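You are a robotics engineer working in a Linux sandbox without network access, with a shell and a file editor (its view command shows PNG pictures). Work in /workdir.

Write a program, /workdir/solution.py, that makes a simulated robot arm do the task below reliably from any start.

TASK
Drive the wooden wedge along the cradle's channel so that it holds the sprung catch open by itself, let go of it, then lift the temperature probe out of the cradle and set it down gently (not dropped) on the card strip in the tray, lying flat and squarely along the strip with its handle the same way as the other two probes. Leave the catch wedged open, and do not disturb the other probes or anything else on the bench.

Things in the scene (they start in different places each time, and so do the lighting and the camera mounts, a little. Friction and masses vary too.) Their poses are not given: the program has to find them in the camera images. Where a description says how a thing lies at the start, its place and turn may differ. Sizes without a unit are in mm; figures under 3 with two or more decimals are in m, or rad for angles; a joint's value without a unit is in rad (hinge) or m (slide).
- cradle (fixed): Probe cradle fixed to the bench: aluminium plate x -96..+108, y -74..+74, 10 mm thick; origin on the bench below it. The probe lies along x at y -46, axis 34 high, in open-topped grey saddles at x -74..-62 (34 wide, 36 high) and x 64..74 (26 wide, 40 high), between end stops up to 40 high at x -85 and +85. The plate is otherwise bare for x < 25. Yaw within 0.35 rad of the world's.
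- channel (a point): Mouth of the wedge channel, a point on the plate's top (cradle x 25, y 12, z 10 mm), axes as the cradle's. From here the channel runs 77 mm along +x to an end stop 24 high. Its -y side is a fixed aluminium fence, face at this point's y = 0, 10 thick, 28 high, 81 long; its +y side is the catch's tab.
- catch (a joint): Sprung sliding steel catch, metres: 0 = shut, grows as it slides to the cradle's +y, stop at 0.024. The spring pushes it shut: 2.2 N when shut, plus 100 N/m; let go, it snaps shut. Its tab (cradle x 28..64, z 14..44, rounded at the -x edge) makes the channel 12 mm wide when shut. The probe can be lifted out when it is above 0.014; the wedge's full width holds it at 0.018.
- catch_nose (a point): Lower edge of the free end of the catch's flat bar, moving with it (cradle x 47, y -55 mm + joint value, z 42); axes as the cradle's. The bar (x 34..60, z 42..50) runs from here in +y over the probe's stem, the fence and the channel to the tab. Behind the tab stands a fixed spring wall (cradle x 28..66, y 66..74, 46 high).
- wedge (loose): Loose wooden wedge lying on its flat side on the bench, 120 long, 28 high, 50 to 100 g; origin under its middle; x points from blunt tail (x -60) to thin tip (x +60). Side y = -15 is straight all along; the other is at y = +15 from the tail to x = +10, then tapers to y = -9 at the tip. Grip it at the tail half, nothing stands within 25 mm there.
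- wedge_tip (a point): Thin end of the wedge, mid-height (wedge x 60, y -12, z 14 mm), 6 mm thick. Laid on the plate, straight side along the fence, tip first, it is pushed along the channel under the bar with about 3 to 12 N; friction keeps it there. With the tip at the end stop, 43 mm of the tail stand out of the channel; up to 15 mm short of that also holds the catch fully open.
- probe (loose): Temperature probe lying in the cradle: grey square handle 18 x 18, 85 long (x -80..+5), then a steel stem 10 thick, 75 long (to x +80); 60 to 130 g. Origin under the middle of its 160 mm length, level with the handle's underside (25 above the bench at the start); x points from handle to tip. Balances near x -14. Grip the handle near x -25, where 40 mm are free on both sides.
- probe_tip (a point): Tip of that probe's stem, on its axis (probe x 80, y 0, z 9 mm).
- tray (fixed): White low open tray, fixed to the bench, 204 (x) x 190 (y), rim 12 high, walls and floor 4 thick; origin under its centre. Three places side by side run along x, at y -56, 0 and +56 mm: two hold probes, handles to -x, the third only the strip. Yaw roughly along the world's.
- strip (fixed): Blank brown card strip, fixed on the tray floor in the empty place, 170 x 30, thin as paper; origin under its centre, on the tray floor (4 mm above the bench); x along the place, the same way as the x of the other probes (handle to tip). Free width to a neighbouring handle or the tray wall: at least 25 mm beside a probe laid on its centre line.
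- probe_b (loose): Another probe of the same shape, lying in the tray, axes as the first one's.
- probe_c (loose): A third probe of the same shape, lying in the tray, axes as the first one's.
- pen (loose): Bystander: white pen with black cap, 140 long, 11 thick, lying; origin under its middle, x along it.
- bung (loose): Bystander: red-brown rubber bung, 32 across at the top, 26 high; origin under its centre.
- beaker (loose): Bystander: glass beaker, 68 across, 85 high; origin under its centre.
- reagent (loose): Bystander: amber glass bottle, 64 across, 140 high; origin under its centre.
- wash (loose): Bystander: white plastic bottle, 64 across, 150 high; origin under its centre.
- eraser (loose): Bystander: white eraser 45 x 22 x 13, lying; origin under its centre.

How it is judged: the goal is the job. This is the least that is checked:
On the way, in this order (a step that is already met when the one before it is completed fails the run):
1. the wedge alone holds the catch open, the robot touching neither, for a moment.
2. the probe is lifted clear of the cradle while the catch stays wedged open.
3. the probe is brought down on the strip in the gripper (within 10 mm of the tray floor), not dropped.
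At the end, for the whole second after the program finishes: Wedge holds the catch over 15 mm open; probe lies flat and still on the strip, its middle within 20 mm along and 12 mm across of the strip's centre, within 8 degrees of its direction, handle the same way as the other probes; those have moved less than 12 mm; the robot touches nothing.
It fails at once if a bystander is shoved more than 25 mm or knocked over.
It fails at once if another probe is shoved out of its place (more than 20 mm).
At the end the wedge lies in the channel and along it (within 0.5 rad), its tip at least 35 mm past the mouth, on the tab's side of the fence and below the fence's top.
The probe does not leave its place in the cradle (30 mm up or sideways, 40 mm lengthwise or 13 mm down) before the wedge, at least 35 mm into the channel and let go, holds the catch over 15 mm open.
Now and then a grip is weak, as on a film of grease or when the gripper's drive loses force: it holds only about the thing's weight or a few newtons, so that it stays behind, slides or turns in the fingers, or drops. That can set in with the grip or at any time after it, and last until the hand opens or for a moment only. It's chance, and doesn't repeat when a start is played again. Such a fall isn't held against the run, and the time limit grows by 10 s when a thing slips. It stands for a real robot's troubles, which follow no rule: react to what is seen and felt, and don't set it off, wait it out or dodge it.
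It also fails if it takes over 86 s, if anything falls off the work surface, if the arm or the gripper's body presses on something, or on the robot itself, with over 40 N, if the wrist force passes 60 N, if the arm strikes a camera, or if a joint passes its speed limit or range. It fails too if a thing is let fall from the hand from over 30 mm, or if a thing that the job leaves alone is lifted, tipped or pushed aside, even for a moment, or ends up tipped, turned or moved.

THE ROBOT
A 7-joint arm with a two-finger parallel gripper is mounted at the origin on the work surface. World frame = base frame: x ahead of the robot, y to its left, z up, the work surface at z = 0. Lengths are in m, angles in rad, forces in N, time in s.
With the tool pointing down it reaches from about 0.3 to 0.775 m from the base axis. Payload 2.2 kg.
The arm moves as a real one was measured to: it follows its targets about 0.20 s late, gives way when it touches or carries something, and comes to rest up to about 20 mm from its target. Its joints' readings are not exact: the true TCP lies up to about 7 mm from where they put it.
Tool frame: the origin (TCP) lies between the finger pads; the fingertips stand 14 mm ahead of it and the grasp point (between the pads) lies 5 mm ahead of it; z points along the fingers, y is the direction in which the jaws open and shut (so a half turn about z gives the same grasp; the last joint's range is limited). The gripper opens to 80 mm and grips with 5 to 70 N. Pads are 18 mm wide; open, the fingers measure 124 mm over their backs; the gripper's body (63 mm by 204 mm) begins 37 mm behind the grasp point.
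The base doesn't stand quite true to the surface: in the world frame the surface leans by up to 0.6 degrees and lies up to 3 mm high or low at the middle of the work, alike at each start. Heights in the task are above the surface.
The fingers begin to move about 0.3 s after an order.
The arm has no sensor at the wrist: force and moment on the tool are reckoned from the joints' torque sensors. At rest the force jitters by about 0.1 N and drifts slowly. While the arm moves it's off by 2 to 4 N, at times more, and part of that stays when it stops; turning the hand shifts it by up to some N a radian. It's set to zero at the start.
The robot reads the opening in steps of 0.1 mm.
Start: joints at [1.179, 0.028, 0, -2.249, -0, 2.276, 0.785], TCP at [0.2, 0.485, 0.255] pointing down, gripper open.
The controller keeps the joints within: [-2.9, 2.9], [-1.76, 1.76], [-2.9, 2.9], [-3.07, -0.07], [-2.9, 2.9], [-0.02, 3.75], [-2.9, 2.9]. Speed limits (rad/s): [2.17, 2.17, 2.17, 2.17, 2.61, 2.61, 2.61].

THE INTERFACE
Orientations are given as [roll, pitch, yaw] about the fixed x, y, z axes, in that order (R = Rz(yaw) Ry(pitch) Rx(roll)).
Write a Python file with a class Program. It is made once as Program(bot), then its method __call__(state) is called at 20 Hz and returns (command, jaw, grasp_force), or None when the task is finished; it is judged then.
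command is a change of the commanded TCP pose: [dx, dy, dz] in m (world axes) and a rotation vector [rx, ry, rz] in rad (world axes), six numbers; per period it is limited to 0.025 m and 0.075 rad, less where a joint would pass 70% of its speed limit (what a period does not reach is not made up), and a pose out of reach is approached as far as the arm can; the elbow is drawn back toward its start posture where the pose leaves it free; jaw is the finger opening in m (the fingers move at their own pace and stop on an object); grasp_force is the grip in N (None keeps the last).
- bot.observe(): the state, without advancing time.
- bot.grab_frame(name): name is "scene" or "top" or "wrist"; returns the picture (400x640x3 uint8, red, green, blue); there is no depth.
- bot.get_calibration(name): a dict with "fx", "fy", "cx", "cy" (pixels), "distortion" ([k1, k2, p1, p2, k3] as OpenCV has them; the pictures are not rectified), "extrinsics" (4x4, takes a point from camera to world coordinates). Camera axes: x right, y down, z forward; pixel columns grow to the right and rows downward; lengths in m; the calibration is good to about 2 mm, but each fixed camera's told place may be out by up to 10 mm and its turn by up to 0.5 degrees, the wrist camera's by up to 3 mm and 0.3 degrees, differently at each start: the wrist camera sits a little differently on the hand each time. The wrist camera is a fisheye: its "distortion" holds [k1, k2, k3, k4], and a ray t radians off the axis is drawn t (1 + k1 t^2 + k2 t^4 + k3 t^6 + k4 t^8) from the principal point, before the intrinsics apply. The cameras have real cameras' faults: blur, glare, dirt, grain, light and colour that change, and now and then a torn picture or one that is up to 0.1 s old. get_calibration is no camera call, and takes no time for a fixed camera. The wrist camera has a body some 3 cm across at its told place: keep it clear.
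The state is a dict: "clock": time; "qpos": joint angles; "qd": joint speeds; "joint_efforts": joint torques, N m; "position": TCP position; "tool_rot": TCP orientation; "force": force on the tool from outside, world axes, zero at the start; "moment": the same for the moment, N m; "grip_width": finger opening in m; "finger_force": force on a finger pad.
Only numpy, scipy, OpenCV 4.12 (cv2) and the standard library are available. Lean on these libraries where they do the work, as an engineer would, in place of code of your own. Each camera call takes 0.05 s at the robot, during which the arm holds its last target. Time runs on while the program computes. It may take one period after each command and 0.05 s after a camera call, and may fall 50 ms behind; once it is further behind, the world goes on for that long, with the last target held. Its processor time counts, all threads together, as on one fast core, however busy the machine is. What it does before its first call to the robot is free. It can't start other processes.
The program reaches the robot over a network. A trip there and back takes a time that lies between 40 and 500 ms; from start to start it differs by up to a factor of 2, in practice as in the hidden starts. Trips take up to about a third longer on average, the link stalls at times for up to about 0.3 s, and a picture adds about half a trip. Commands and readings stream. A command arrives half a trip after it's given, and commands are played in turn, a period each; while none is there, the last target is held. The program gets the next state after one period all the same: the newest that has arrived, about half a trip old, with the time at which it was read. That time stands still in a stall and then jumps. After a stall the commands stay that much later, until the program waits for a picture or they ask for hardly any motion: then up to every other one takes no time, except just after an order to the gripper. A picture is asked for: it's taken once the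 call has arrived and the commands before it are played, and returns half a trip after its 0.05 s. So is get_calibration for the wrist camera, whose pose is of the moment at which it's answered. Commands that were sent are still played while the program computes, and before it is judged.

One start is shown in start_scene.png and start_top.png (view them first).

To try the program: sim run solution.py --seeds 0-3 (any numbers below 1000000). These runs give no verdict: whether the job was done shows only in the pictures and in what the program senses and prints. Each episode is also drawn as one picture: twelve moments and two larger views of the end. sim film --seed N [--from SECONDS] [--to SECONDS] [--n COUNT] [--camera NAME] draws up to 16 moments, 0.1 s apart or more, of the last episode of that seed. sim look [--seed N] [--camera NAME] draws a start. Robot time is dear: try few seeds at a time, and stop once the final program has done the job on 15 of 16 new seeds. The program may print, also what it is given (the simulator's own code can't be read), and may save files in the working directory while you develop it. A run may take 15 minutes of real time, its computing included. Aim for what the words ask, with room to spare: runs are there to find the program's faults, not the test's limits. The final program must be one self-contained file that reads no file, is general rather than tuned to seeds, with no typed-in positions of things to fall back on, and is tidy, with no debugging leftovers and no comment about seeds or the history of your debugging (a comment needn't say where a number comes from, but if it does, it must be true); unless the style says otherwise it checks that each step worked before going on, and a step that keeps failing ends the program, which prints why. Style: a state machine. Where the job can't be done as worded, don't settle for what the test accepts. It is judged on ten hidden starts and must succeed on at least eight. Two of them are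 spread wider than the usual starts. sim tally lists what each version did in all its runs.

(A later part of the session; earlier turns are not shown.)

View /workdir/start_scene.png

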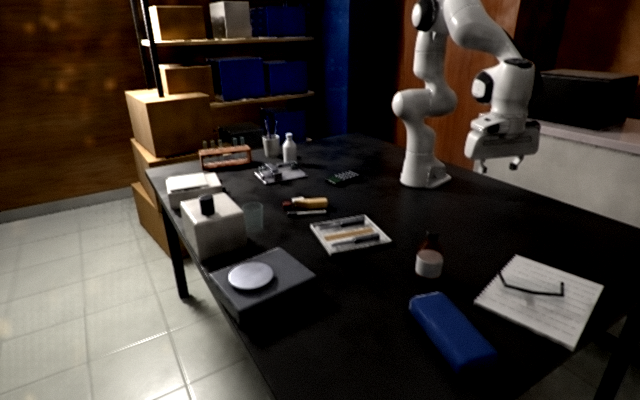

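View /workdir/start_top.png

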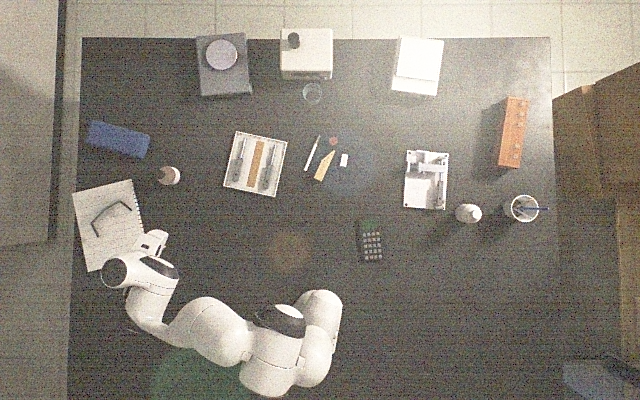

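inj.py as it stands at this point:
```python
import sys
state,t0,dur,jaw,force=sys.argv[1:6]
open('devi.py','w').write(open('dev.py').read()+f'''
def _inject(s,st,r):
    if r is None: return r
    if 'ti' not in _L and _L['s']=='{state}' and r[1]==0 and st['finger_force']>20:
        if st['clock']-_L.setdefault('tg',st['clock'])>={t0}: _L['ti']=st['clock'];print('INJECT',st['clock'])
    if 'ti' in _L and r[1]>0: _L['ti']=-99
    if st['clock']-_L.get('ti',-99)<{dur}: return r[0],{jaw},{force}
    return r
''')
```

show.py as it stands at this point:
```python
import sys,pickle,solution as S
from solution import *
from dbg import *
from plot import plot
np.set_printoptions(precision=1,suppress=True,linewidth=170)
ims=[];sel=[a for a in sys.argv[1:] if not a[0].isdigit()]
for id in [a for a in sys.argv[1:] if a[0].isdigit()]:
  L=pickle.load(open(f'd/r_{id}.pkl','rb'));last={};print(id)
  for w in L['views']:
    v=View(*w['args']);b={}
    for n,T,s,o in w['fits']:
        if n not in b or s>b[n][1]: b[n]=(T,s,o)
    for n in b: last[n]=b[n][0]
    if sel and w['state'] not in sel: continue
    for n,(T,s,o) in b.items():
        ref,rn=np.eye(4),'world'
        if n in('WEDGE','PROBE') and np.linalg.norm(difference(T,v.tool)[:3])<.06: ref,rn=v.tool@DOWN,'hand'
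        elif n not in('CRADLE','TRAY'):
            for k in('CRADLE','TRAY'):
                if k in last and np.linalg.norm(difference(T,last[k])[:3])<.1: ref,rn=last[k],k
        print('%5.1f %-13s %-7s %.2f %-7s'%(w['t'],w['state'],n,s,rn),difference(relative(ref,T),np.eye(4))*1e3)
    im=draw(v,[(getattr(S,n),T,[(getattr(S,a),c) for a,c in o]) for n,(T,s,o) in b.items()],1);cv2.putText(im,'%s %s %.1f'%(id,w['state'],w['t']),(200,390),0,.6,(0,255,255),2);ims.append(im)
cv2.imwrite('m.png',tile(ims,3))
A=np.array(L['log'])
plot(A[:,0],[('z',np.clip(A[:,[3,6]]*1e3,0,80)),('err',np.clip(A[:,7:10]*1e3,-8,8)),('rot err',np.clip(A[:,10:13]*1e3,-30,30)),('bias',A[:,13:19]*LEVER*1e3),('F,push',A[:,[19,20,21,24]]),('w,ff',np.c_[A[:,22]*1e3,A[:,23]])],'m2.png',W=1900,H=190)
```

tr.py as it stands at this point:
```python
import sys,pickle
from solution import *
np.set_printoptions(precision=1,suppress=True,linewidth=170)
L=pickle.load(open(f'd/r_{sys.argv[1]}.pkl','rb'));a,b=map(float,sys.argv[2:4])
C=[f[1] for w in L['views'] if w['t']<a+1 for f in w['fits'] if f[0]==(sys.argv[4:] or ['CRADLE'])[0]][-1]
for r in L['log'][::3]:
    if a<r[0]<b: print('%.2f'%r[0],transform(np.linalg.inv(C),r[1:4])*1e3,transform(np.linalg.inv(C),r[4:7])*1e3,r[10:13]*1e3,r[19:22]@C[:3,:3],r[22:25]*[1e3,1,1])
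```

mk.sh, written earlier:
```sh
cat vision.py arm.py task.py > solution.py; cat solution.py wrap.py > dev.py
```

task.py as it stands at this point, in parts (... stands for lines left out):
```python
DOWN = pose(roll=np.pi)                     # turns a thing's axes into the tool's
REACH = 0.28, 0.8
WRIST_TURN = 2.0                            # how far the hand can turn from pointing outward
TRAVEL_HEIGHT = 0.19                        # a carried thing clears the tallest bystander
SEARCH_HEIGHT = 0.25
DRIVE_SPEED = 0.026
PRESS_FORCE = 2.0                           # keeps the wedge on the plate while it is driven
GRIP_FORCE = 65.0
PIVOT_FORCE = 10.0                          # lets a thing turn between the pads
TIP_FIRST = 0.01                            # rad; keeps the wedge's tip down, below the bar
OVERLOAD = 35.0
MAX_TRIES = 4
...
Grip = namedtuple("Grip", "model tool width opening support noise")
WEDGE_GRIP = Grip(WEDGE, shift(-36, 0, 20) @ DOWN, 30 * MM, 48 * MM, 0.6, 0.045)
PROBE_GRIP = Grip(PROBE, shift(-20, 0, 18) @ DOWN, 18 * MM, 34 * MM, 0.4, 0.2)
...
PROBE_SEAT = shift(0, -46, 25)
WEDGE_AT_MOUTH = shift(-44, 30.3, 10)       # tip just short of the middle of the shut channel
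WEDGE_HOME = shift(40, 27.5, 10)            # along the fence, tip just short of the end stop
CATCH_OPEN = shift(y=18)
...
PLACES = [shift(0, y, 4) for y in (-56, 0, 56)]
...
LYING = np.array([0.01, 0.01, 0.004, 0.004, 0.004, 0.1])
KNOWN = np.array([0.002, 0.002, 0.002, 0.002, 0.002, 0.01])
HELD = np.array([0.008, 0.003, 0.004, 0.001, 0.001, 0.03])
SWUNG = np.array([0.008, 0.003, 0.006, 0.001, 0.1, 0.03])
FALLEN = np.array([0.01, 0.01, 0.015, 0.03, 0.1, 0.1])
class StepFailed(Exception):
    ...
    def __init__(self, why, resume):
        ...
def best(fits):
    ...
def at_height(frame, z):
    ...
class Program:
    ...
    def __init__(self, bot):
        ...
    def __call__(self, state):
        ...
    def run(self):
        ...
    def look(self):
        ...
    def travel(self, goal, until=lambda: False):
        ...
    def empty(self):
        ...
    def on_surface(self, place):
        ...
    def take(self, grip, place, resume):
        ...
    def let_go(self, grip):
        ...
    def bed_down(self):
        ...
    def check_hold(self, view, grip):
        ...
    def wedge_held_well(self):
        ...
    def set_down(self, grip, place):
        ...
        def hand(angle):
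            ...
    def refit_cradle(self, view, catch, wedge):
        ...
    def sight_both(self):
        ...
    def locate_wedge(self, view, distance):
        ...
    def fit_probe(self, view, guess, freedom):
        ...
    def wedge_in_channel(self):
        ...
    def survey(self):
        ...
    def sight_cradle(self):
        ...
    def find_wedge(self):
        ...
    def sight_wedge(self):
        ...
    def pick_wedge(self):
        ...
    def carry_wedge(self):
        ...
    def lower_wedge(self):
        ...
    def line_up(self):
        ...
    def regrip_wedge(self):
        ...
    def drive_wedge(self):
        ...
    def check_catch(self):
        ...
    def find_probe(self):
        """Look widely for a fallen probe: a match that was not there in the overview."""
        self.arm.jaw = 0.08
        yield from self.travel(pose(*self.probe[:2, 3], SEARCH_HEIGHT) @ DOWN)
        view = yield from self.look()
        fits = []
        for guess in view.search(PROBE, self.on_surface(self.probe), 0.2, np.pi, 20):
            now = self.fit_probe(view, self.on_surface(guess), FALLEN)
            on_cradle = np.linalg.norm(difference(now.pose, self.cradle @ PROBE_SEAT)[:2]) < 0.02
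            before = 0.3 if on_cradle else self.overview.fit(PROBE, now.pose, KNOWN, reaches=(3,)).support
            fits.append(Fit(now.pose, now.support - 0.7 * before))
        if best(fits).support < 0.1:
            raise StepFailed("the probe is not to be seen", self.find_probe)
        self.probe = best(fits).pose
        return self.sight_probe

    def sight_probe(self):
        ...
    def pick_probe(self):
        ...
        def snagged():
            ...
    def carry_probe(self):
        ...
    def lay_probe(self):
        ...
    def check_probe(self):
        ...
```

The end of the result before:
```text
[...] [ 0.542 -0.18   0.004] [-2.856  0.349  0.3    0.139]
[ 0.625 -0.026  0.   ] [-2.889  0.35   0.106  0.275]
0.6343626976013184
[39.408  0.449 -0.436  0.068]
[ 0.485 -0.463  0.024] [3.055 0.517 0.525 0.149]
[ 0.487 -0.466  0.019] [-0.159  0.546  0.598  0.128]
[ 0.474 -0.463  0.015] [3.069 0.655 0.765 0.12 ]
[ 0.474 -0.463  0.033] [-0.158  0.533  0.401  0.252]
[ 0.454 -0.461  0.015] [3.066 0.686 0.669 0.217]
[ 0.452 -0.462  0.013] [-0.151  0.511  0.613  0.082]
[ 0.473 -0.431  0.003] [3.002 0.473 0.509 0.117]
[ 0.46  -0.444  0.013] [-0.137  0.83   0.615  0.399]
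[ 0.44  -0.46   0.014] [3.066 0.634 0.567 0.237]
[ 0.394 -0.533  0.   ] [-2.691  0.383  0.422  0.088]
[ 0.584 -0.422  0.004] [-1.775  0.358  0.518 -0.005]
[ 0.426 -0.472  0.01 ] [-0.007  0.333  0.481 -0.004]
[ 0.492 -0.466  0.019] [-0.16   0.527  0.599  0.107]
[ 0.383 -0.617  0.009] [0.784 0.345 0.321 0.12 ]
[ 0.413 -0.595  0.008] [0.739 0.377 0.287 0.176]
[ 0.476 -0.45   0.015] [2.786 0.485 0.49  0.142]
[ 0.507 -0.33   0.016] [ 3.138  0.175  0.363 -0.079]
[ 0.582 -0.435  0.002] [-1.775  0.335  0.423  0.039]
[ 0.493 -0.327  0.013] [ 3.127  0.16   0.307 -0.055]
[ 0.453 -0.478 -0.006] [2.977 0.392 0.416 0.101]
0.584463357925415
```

```bash
cd /workdir; sed -i 's/best(fits).support < 0.1:/best(fits).support < 0.25:/' task.py; sh mk.sh; rm o.txt; t(){ s=$1; shift; python3 inj.py "$@"; sim run devi.py --seeds $s | grep -v -e drawn -e '^1 run' | tee -a o.txt; }
t 14 carry_probe 1.8 .4 .03 20; t 17 carry_wedge 2.0 1.0 .02998 5; t 18 drive_wedge 2.0 30 .0305 5; t 19 pick_wedge 0 30 .0305 5;  python3 show.py $(grep -oP 'id \K\d+' o.txt) find_wedge lower_wedge check_catch find_probe sight_probe check_probe
```

View /workdir/m.png

```text
seed 14: ran (71.23 s, 1.84 s of it while the program computed)
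  peaks (forces smoothed over 0.04 s; joint_speed as a share of its limit): {'wrist_N': 6.41, 'joint_speed': 0.58}
  printed:
    id 70043 trip 0.23
    INJECT 42.0417
    carry_probe: the probe fell; going back to find_probe
    done: the catch is wedged open and the probe lies on the strip
    survey@0.5 sight_cradle@3.6 sight_wedge@7.2 pick_wedge@10.7 carry_wedge@17.1 lower_wedge@19.9 line_up@24.9 drive_wedge@26.2 check_catch@32.1 pick_probe@34.0 carry_probe@40.2 find_probe@43.4 sight_probe@46.1 pick_probe@48.7 carry_probe@55.3 lay_probe@59.4 check_probe@67.4
seed 17: stopped at 86.00 s: out of time (86.0 s, 1.52 s of it while the program computed)
  peaks (forces smoothed over 0.04 s; joint_speed as a share of its limit): {'wrist_N': 7.62, 'joint_speed': 0.42}
  printed:
    id 80511 trip 0.28
    INJECT 19.475
    check_probe: the probe lies askew; going back to sight_probe
    pick_probe: the fingers closed to 16 mm, not 18; going back to sight_probe
seed 18: ran (72.56 s, 1.1 s of it while the program computed)
  peaks (forces smoothed over 0.04 s; joint_speed as a share of its limit): {'wrist_N': 6.91, 'joint_speed': 0.36}
  printed:
    id 90199 trip 0.26
    INJECT 29.9417
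    check_catch: the wedge is 54 mm short of home; going back to regrip_wedge
    done: the catch is wedged open and the probe lies on the strip
    survey@0.6 sight_cradle@3.9 sight_wedge@7.4 pick_wedge@11.1 carry_wedge@17.8 lower_wedge@20.9 line_up@26.6 drive_wedge@27.9 check_catch@33.9 regrip_wedge@35.8 drive_wedge@40.4 check_catch@45.6 pick_probe@47.3 carry_probe@53.8 lay_probe@59.8 check_probe@68.8
seed 19: ran (86.63 s, 2.77 s of it while the program computed)
  peaks (forces smoothed over 0.04 s; joint_speed as a share of its limit): {'wrist_N': 12.22, 'joint_speed': 0.46}
  printed:
    id 69328 trip 0.24
    INJECT 14.45
    lower_wedge: the wedge is not seen in the hand; going back to sight_wedge
    sight_wedge: the wedge is not lying flat where it was expected; going back to find_wedge
    done: the catch is wedged open and the probe lies on the strip
    survey@0.5 sight_cradle@3.5 sight_wedge@6.8 pick_wedge@10.1 carry_wedge@16.5 lower_wedge@19.2 sight_wedge@32.4 find_wedge@34.3 sight_wedge@36.2 pick_wedge@39.5 carry_wedge@45.7 lower_wedge@48.4 line_up@52.9 drive_wedge@54.3 check_catch@60.5 pick_probe@62.1 carry_probe@67.8 lay_probe@74.1 check_probe@83.0
70043
 21.3 lower_wedge   WEDGE   0.98 hand    [ 31.8   0.6 -20.4  -0.7  26.   10.6]
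 21.3 lower_wedge   CRADLE  0.90 world   [ 564.9 -267.1    3.6   -2.6    0.8  239.9]
 34.0 check_catch   CRADLE  0.92 world   [ 564.9 -265.6    1.4   -3.1    1.2  240.4]
 34.0 check_catch   WEDGE   0.96 CRADLE  [38.9 27.9 10.3  2.9 -1.5  2. ]
 34.0 check_catch   CATCH   0.77 CRADLE  [-0.2 18.6  0.8 -0.  -0.  -6.1]
 46.1 find_probe    PROBE   0.94 world   [636.3 -29.1   6.3  -5.  -33.3 154.6]
 48.7 sight_probe   PROBE   0.84 world   [636.5 -26.1   1.8 -32.9  30.6 179.3]
 69.7 check_probe   TRAY    0.99 world   [635.3 183.    4.7  -2.4  -4.6 130.5]
 69.7 check_probe   PROBE   0.50 TRAY    [ 2.3 57.9  5.5  0.8  1.  13.7]
80511
 23.3 lower_wedge   WEDGE   0.96 hand    [ 33.9   0.3 -20.8  -0.2   0.1  17. ]
 23.3 lower_wedge   CRADLE  0.85 world   [ 586.8  330.7    5.2   -1.9   -4.5 -114. ]
 36.8 check_catch   CRADLE  0.87 world   [ 586.7  329.     2.6   -2.2   -5.8 -110.1]
 36.8 check_catch   WEDGE   0.98 CRADLE  [40.1 28.  10.   1.9  5.9 13.7]
 36.8 check_catch   CATCH   0.50 CRADLE  [-1.  15.9  0.8  0.1 -0.1 -0.8]
 60.3 check_probe   TRAY    0.88 world   [ 548.  -357.4   -0.     0.6   -1.4   59.6]
 60.3 check_probe   PROBE   0.82 TRAY    [ -4.4  -8.    6.6  -0.6   1.5 -15.2]
 61.6 sight_probe   PROBE   0.78 TRAY    [-2.7 -8.8 15.3  3.5 54.3  5.4]
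 70.2 sight_probe   PROBE   0.64 TRAY    [   5.5   -0.3   12.7 -105.4    9.2 3089.4]
90199
 22.5 lower_wedge   WEDGE   0.94 hand    [ 31.9   0.4 -21.1   1.3  -0.9   8.5]
 22.5 lower_wedge   CRADLE  0.75 world   [ 515.  -342.5    5.4   -2.8   -1.7 -307.9]
 35.8 check_catch   CRADLE  0.80 world   [ 515.6 -342.2    3.    -3.2   -1.6 -309.6]
 35.8 check_catch   WEDGE   0.98 CRADLE  [-13.6  27.3  10.8   2.8   2.1   3.7]
 47.3 check_catch   CRADLE  0.79 world   [ 515.1 -341.7    3.1   -3.5   -1.7 -310.2]
 47.3 check_catch   WEDGE   0.91 CRADLE  [37.3 27.7 10.6  3.2  2.2 11.7]
 47.3 check_catch   CATCH   0.42 CRADLE  [-0.4 18.3  0.4  0.  -0.   1. ]
 71.2 check_probe   TRAY    0.99 world   [612.9 290.    4.3  -2.8  -4.8  33.3]
 71.2 check_probe   PROBE   0.64 TRAY    [  3.1 -52.9   7.   -0.    0.8   8.3]
69328
 20.2 lower_wedge   WEDGE   0.39 hand    [  37.    -0.2  -11.6   -2.5 -245.9   25.1]
 21.1 lower_wedge   WEDGE   0.31 hand    [  37.9   -0.5  -15.9   -0.8 -207.3    7.5]
 22.0 lower_wedge   WEDGE   0.35 hand    [  35.5    0.   -11.5   -1.8 -211.    18.4]
 22.9 lower_wedge   WEDGE   0.33 hand    [  36.1   -1.7   -7.6   -4.  -426.4   19.8]
 36.2 find_wedge    WEDGE   0.99 world   [ 428.8 -118.6    1.3   -0.2   -0.2 -160.1]
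 49.4 lower_wedge   WEDGE   0.98 hand    [ 33.3   0.5 -19.2  -0.6  32.6  15.4]
 49.4 lower_wedge   CRADLE  0.79 world   [ 501.3 -349.8    3.4   -2.5   -1.5 -327.3]
 62.1 check_catch   CRADLE  0.82 world   [ 501.8 -349.3    0.1   -3.1   -1.8 -328. ]
 62.1 check_catch   WEDGE   0.97 CRADLE  [40.8 28.3  9.2  2.8  2.3 16. ]
 62.1 check_catch   CATCH   0.63 CRADLE  [ 0.1 16.4  0.1  0.1 -0.  -1.5]
 85.2 check_probe   TRAY    0.99 world   [586.3 288.6   3.6  -2.2  -4.7   3.5]
 85.2 check_probe   PROBE   0.52 TRAY    [  5.5  59.7   1.    0.2   0.8 -12.7]
```

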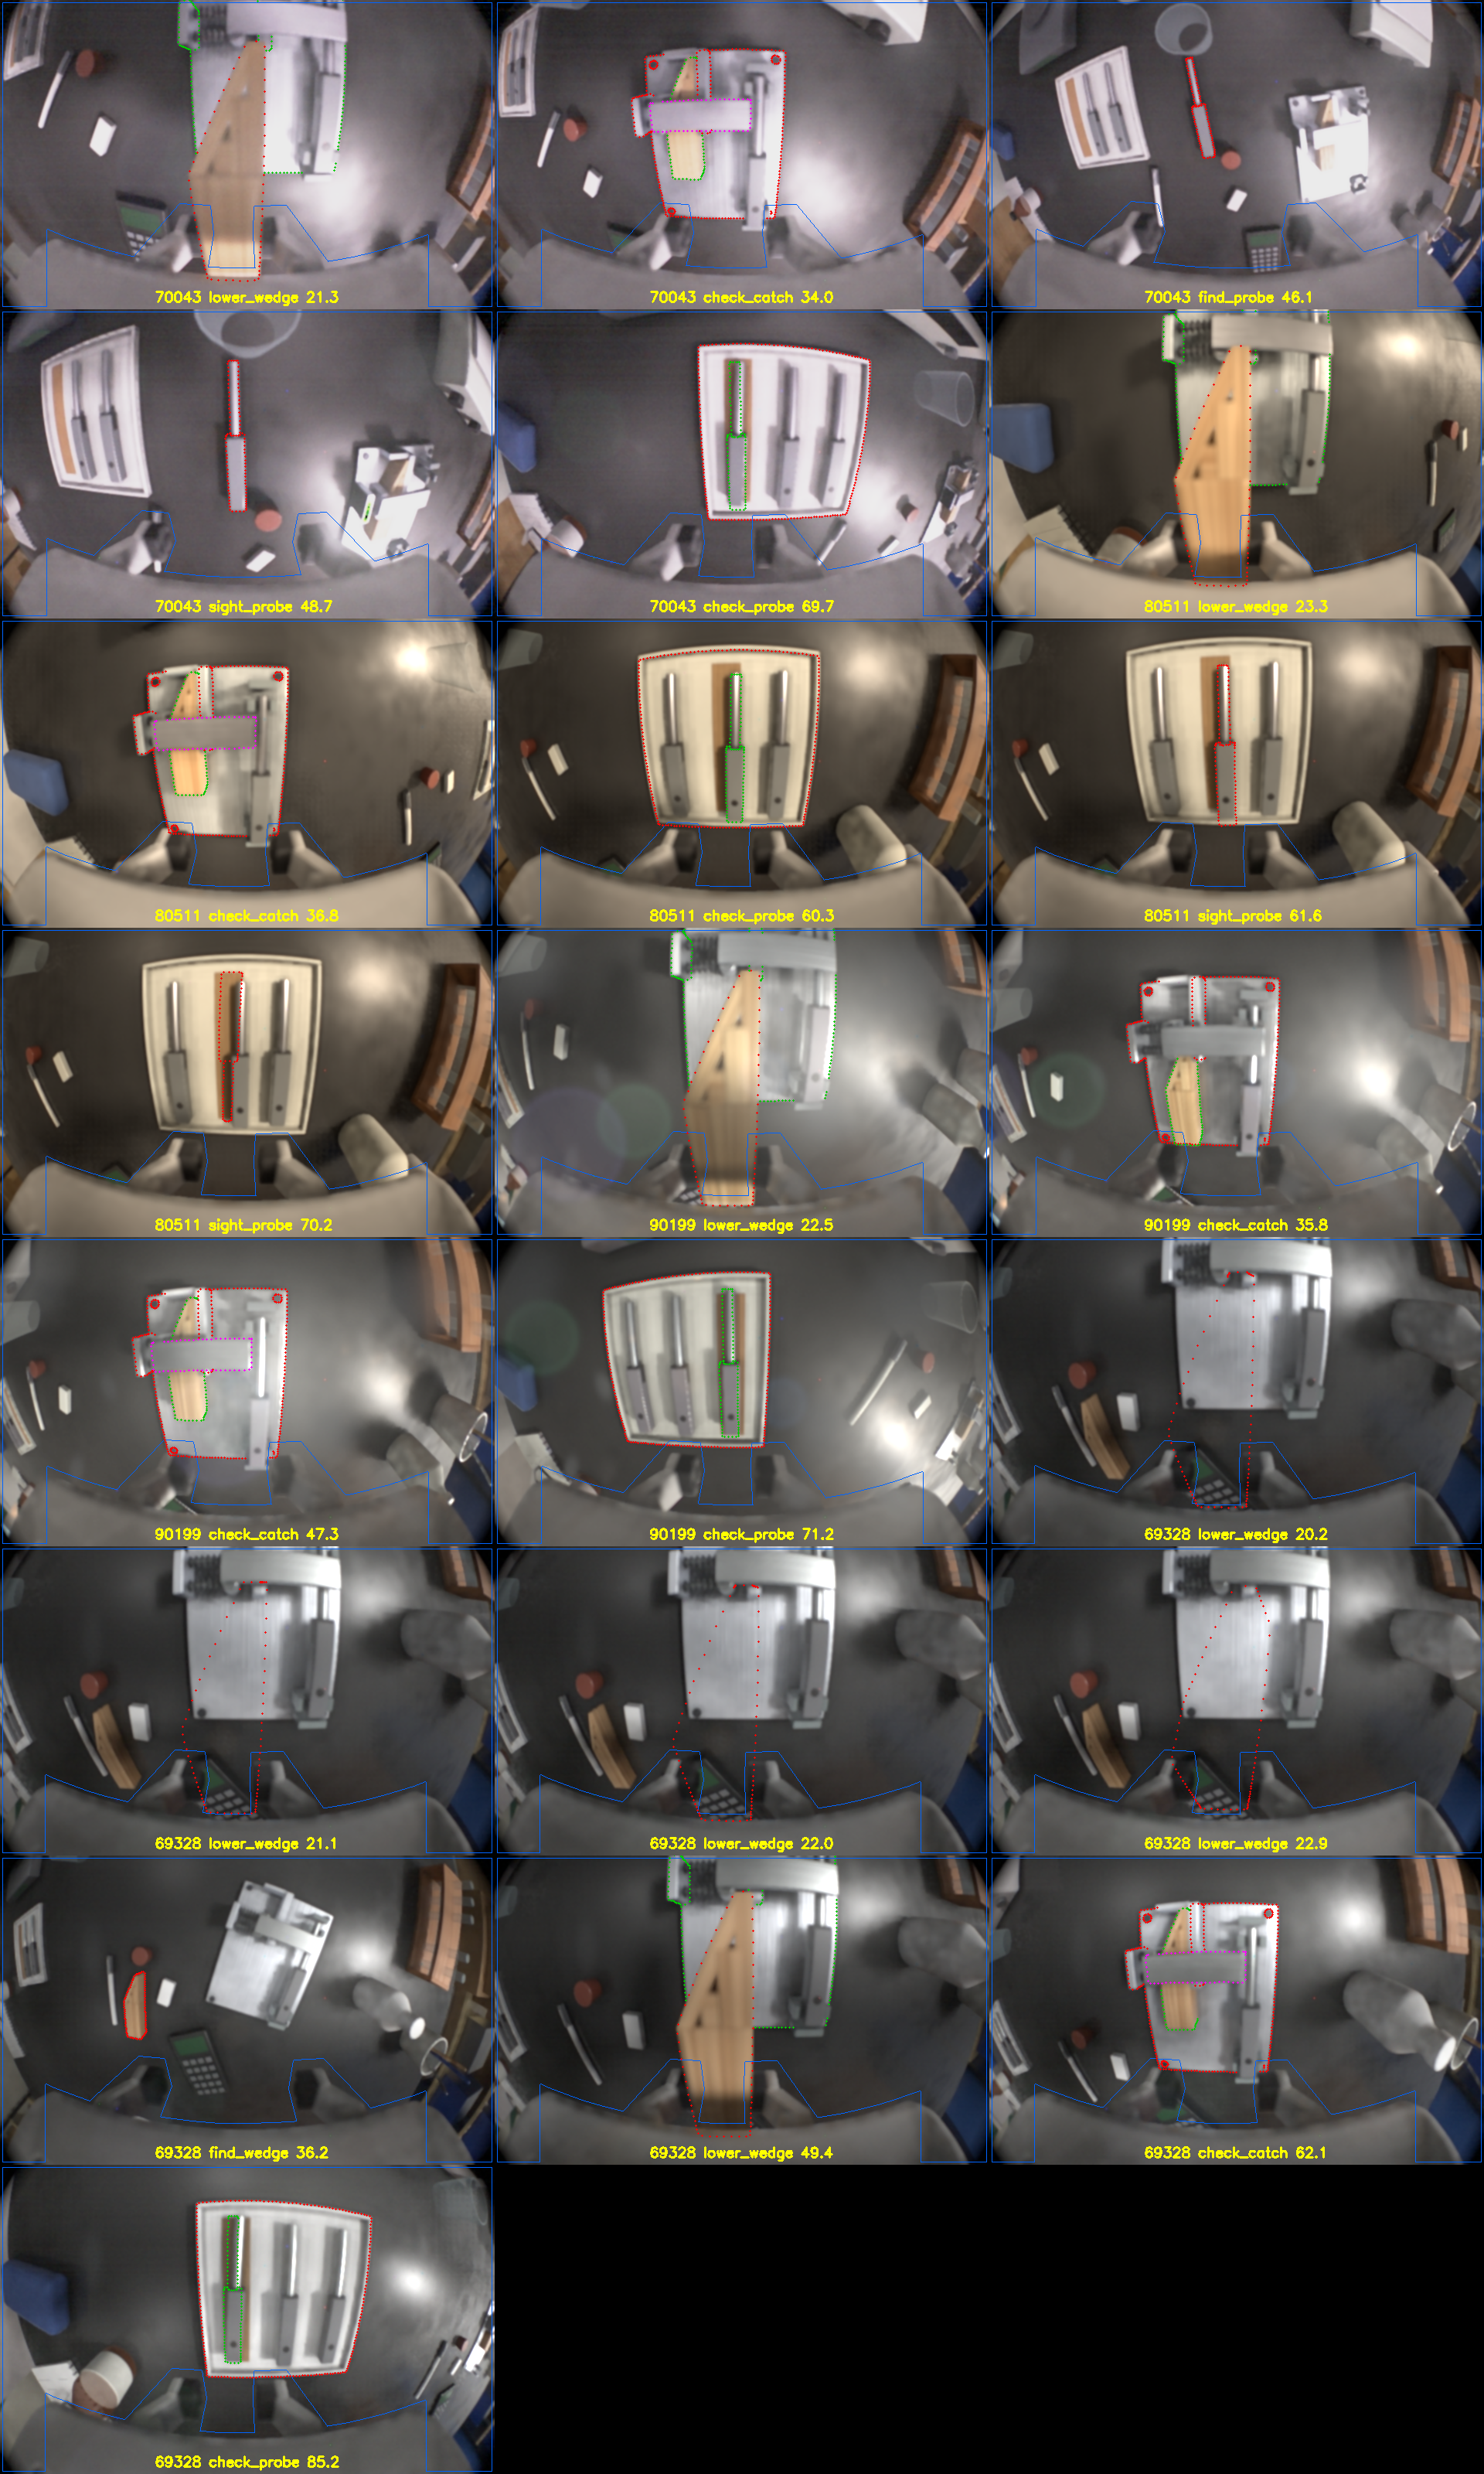

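```bash
cd /workdir; python3 tr.py 80511 50 59.5 TRAY | awk 'NR%2'; python3 tr.py 69328 14 17.5 | awk 'NR%2'; python3 show.py 69328 80511 pick_wedge carry_probe lay_probe
```

View /workdir/m.png

```text
50.04 [  4.7  29.6 159.2] [ -6.3  15.3 114.2] [-4.7  3.3 -4.4] [2.8 1.3 1.1] [17.5 65.   0. ]
50.35 [  0.8  25.6 147.8] [-15.5   2.8  68.6] [-6.1  8.6  1.6] [1.7 0.5 0.9] [17.5 65.   0. ]
50.65 [-12.3  12.3 100.3] [-17.7  -0.2  57.6] [-5.9  5.9  5.5] [ 2.4 -2.1  1.2] [17.5 65.   0. ]
50.95 [-20.9   4.2  59.9] [-17.7  -0.2  57.6] [-4.4 -1.8  3.4] [ 2.5 -0.3 -0.9] [17.5 65.   0. ]
51.23 [-17.7   1.4  56.3] [-17.7  -0.2  57.6] [-2.1  0.2  3.2] [0.7 0.7 0.4] [17.5 65.   0. ]
52.07 [-16.5  -0.2  57.6] [-17.5  -0.3  40.6] [-2.1  3.9 -0.5] [ 1.   1.6 -0.9] [17.5 65.   0. ]
52.36 [-16.8   0.1  56.5] [-17.4  -0.3  33.1] [-1.   1.9 -3.6] [2.  0.5 0.6] [17.5 65.   0. ]
52.65 [-19.2   2.7  38. ] [-17.4  -0.3  33.1] [-2.8 -2.7 -4.7] [ 1.6 -0.3  1.2] [17.5 65.   0. ]
52.96 [-19.3   1.6  35.8] [-17.4  -0.3  33.1] [-3.9 -2.  -4.1] [ 4.1 -3.3 -0. ] [17.5 65.   0. ]
53.27 [-17.6  -0.1  34. ] [-17.4  -0.3  32.5] [-1.2  1.2 -3. ] [ 2.6 -0.4  2.2] [17.5 65.   0. ]
53.55 [-17.   -0.7  33.5] [-17.5  -0.3  28.9] [ 0.3  2.3 -1.7] [2.4 0.5 1.8] [17.5 65.   0. ]
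53.87 [-16.9  -0.8  31.8] [-17.5  -0.3  25.3] [ 0.9  2.3 -0.5] [3.2 1.3 0.9] [17.5 65.   0. ]
54.16 [-17.2  -0.6  28. ] [-17.5  -0.3  21.7] [ 0.8  1.4 -0.1] [1.9 0.  2.3] [17.5 65.   0. ]
54.46 [-16.9  -0.8  27.7] [-17.5  -0.3  27.7] [1.4 1.7 0.3] [1.6 0.9 4.4] [17.5 65.   0. ]
54.75 [-16.9  -0.8  27.6] [-17.5  -0.3  26.5] [1.4 1.5 0.4] [1.2 1.5 6.5] [17.5 65.   0. ]
55.03 [-16.9  -0.9  27.8] [-17.5  -0.3  22.9] [1.  2.1 0.6] [ 1.7 -0.3  2.7] [18. 10.  0.]
55.37 [-16.8  -0.9  27.8] [-17.5  -0.3  19.3] [1.1 2.1 0.2] [ 1.4 -0.   2.5] [18. 10.  0.]
55.66 [-16.9  -0.8  27.7] [-17.5  -0.3  15.7] [1.1 1.9 0.1] [1.  0.4 4.7] [18. 10.  0.]
55.95 [-16.9  -0.8  27.7] [-17.5  -0.3  27.7] [1.1 1.7 0.2] [0.4 0.7 6.6] [18. 10.  0.]
56.24 [-16.9  -0.8  27.6] [-17.5  -0.3  27.7] [1.3 1.6 0.2] [-0.3  1.   8.9] [18. 10.  0.]
56.46 [-16.8  -0.8  27.9] [-17.5  -0.3  27.7] [1.  2.2 0.4] [ 2.  -0.2  0.9] [18. 10.  0.]
56.84 [-16.6  -0.5  28.2] [-17.5  -0.3  27.7] [-1.   0.2 -0.4] [ 0.7 -1.1  1.7] [24.1  0.   0. ]
57.16 [-16.1  -0.9  28.8] [-17.5  -0.3  28.1] [-0.8  0.5 -0.5] [2.3 0.1 1.8] [34.  0.  0.]
57.44 [-16.2  -1.   28.8] [-17.4  -0.3  45.8] [-0.1 -0.1 -0.2] [2.3 0.1 2.9] [34.  0.  0.]
57.74 [-16.2  -1.1  28.8] [-17.4  -0.3  68.9] [ 0.4 -0.3 -0.1] [2.7 0.2 2.8] [34.  0.  0.]
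58.04 [-14.4  -2.6  38. ] [-17.7  -0.2  81.6] [ 4.7  1.4 -0.6] [3.  0.2 0.6] [34.  0.  0.]
58.35 [-12.6  -3.8  65. ] [-19.3  -0.  128.6] [4.7 3.5 0.1] [2.5 0.3 2.2] [34.  0.  0.]
58.65 [-13.8  -2.9  78.2] [-19.9   0.  144. ] [-2.4  6.2  3.4] [ 3.5  0.7 -0.6] [34.  0.  0.]
58.96 [-13.7  -5.6 116.2] [-19.9   0.  144. ] [-3.9  6.3  7.4] [2.4 0.1 0.4] [34.  0.  0.]
59.21 [-15.1  -4.8 148. ] [-19.9   0.  144. ] [ 4.1 10.7  4.4] [ 2.8 -0.   3. ] [34.  0.  0.]
14.11 [-161.9  197.9   24.1] [-162.3  197.8   23.3] [1.1 3.6 1. ] [-0.3  1.6 -1.7] [48.  0.  0.]
14.41 [-161.7  198.    24.1] [-162.3  197.8   23.3] [0.2 0.8 1. ] [ 0.7  2.1 -0.4] [32.2  0.   0. ]
14.68 [-161.7  198.    24.1] [-162.3  197.9   23.3] [-0.1 -0.2  1. ] [ 0.1  1.1 -0.5] [29.6 65.   0. ]
15.01 [-161.7  198.    24.1] [-162.3  197.9   36.3] [-0.  -0.2  1. ] [ 0.1  1.5 -0.4] [30.1  5.   0. ]
15.28 [-161.7  198.    24.1] [-162.3  197.8   45.3] [0.3 1.  0.9] [ 1.5  1.5 -1.7] [30.1  5.   0. ]
15.61 [-159.3  198.5   36.1] [-162.3  197.8   45.3] [-1.8 -1.1  1. ] [1.1 0.1 0. ] [30.5  0.   0. ]
15.91 [-159.8  198.6   45.4] [-162.3  197.8   45.3] [-1.2  4.   0.9] [ 1.   1.9 -2.5] [30.5  0.   0. ]
16.74 [-162.8  198.6   44.7] [-162.3  197.8   68.7] [-1.3  0.6 -3.2] [-0.2  2.  -1.2] [30.5  0.   0. ]
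17.04 [-162.4  198.7   49.4] [-162.2  197.7  135.6] [-2.6 -3.4 -4.8] [ 2.  -0.3 -2.6] [30.5  0.   0. ]
17.33 [-156.7  198.9   90.9] [-162.1  197.7  186.4] [ -5.2 -11.8  -6.5] [ 0.6  0.4 -3.2] [30.5  0.   0. ]
69328
 16.5 pick_wedge    WEDGE   0.80 hand    [ 31.    1.3 -24.   -0.1  -0.9  -1.5]
 45.7 pick_wedge    WEDGE   0.99 hand    [ 33.9   0.4 -19.8  -0.4   0.1  14.1]
 74.1 carry_probe   TRAY    0.99 world   [586.7 289.1   3.1  -1.8  -3.7   0.2]
 74.1 carry_probe   STRIP   0.98 TRAY    [ 0.2 56.9  3.4 -0.  -0.   2.2]
 74.1 carry_probe   PROBE   0.74 hand    [ 13.6   0.2 -27.    4.  485.   19.8]
 76.5 lay_probe     PROBE   0.57 hand    [ 17.2   1.  -20.4   1.2 148.   12. ]
 76.5 lay_probe     STRIP   0.82 TRAY    [ 0.6 60.7  4.2 -0.  -0.  10.9]
80511
 18.0 pick_wedge    WEDGE   0.97 hand    [ 34.5   1.2 -20.8  -0.2   0.1  15. ]
 49.5 carry_probe   TRAY    0.94 world   [ 545.6 -362.    -1.6    0.3   -1.    57.5]
 49.5 carry_probe   STRIP   0.92 TRAY    [ 1.5  3.6  2.4 -0.  -0.1 -1.6]
 49.5 carry_probe   PROBE   0.76 hand    [ 17.9   0.2 -21.5  -2.8  -5.9   3.6]
 51.8 lay_probe     PROBE   0.71 hand    [ 17.9   0.3 -21.6  -2.7 -34.5  -4.6]
 51.8 lay_probe     STRIP   0.11 TRAY    [-0.1  0.2  4.2  0.   0.  -1.6]
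 78.5 carry_probe   TRAY    0.99 world   [ 552.3 -357.4    3.    -0.5    0.6   55.6]
 78.5 carry_probe   STRIP   0.99 TRAY    [-0.1  0.8  4.1 -0.   0.   0.9]
 78.5 carry_probe   PROBE   0.63 hand    [ 20.   -0.5 -23.7  13.3  30.   -1.9]
 80.7 lay_probe     PROBE   0.77 hand    [ 19.7  -0.8 -22.7  12.7  44.9 -17.7]
 80.7 lay_probe     STRIP   0.96 TRAY    [ 1.6  4.1  4.2 -0.  -0.   3.7]
```

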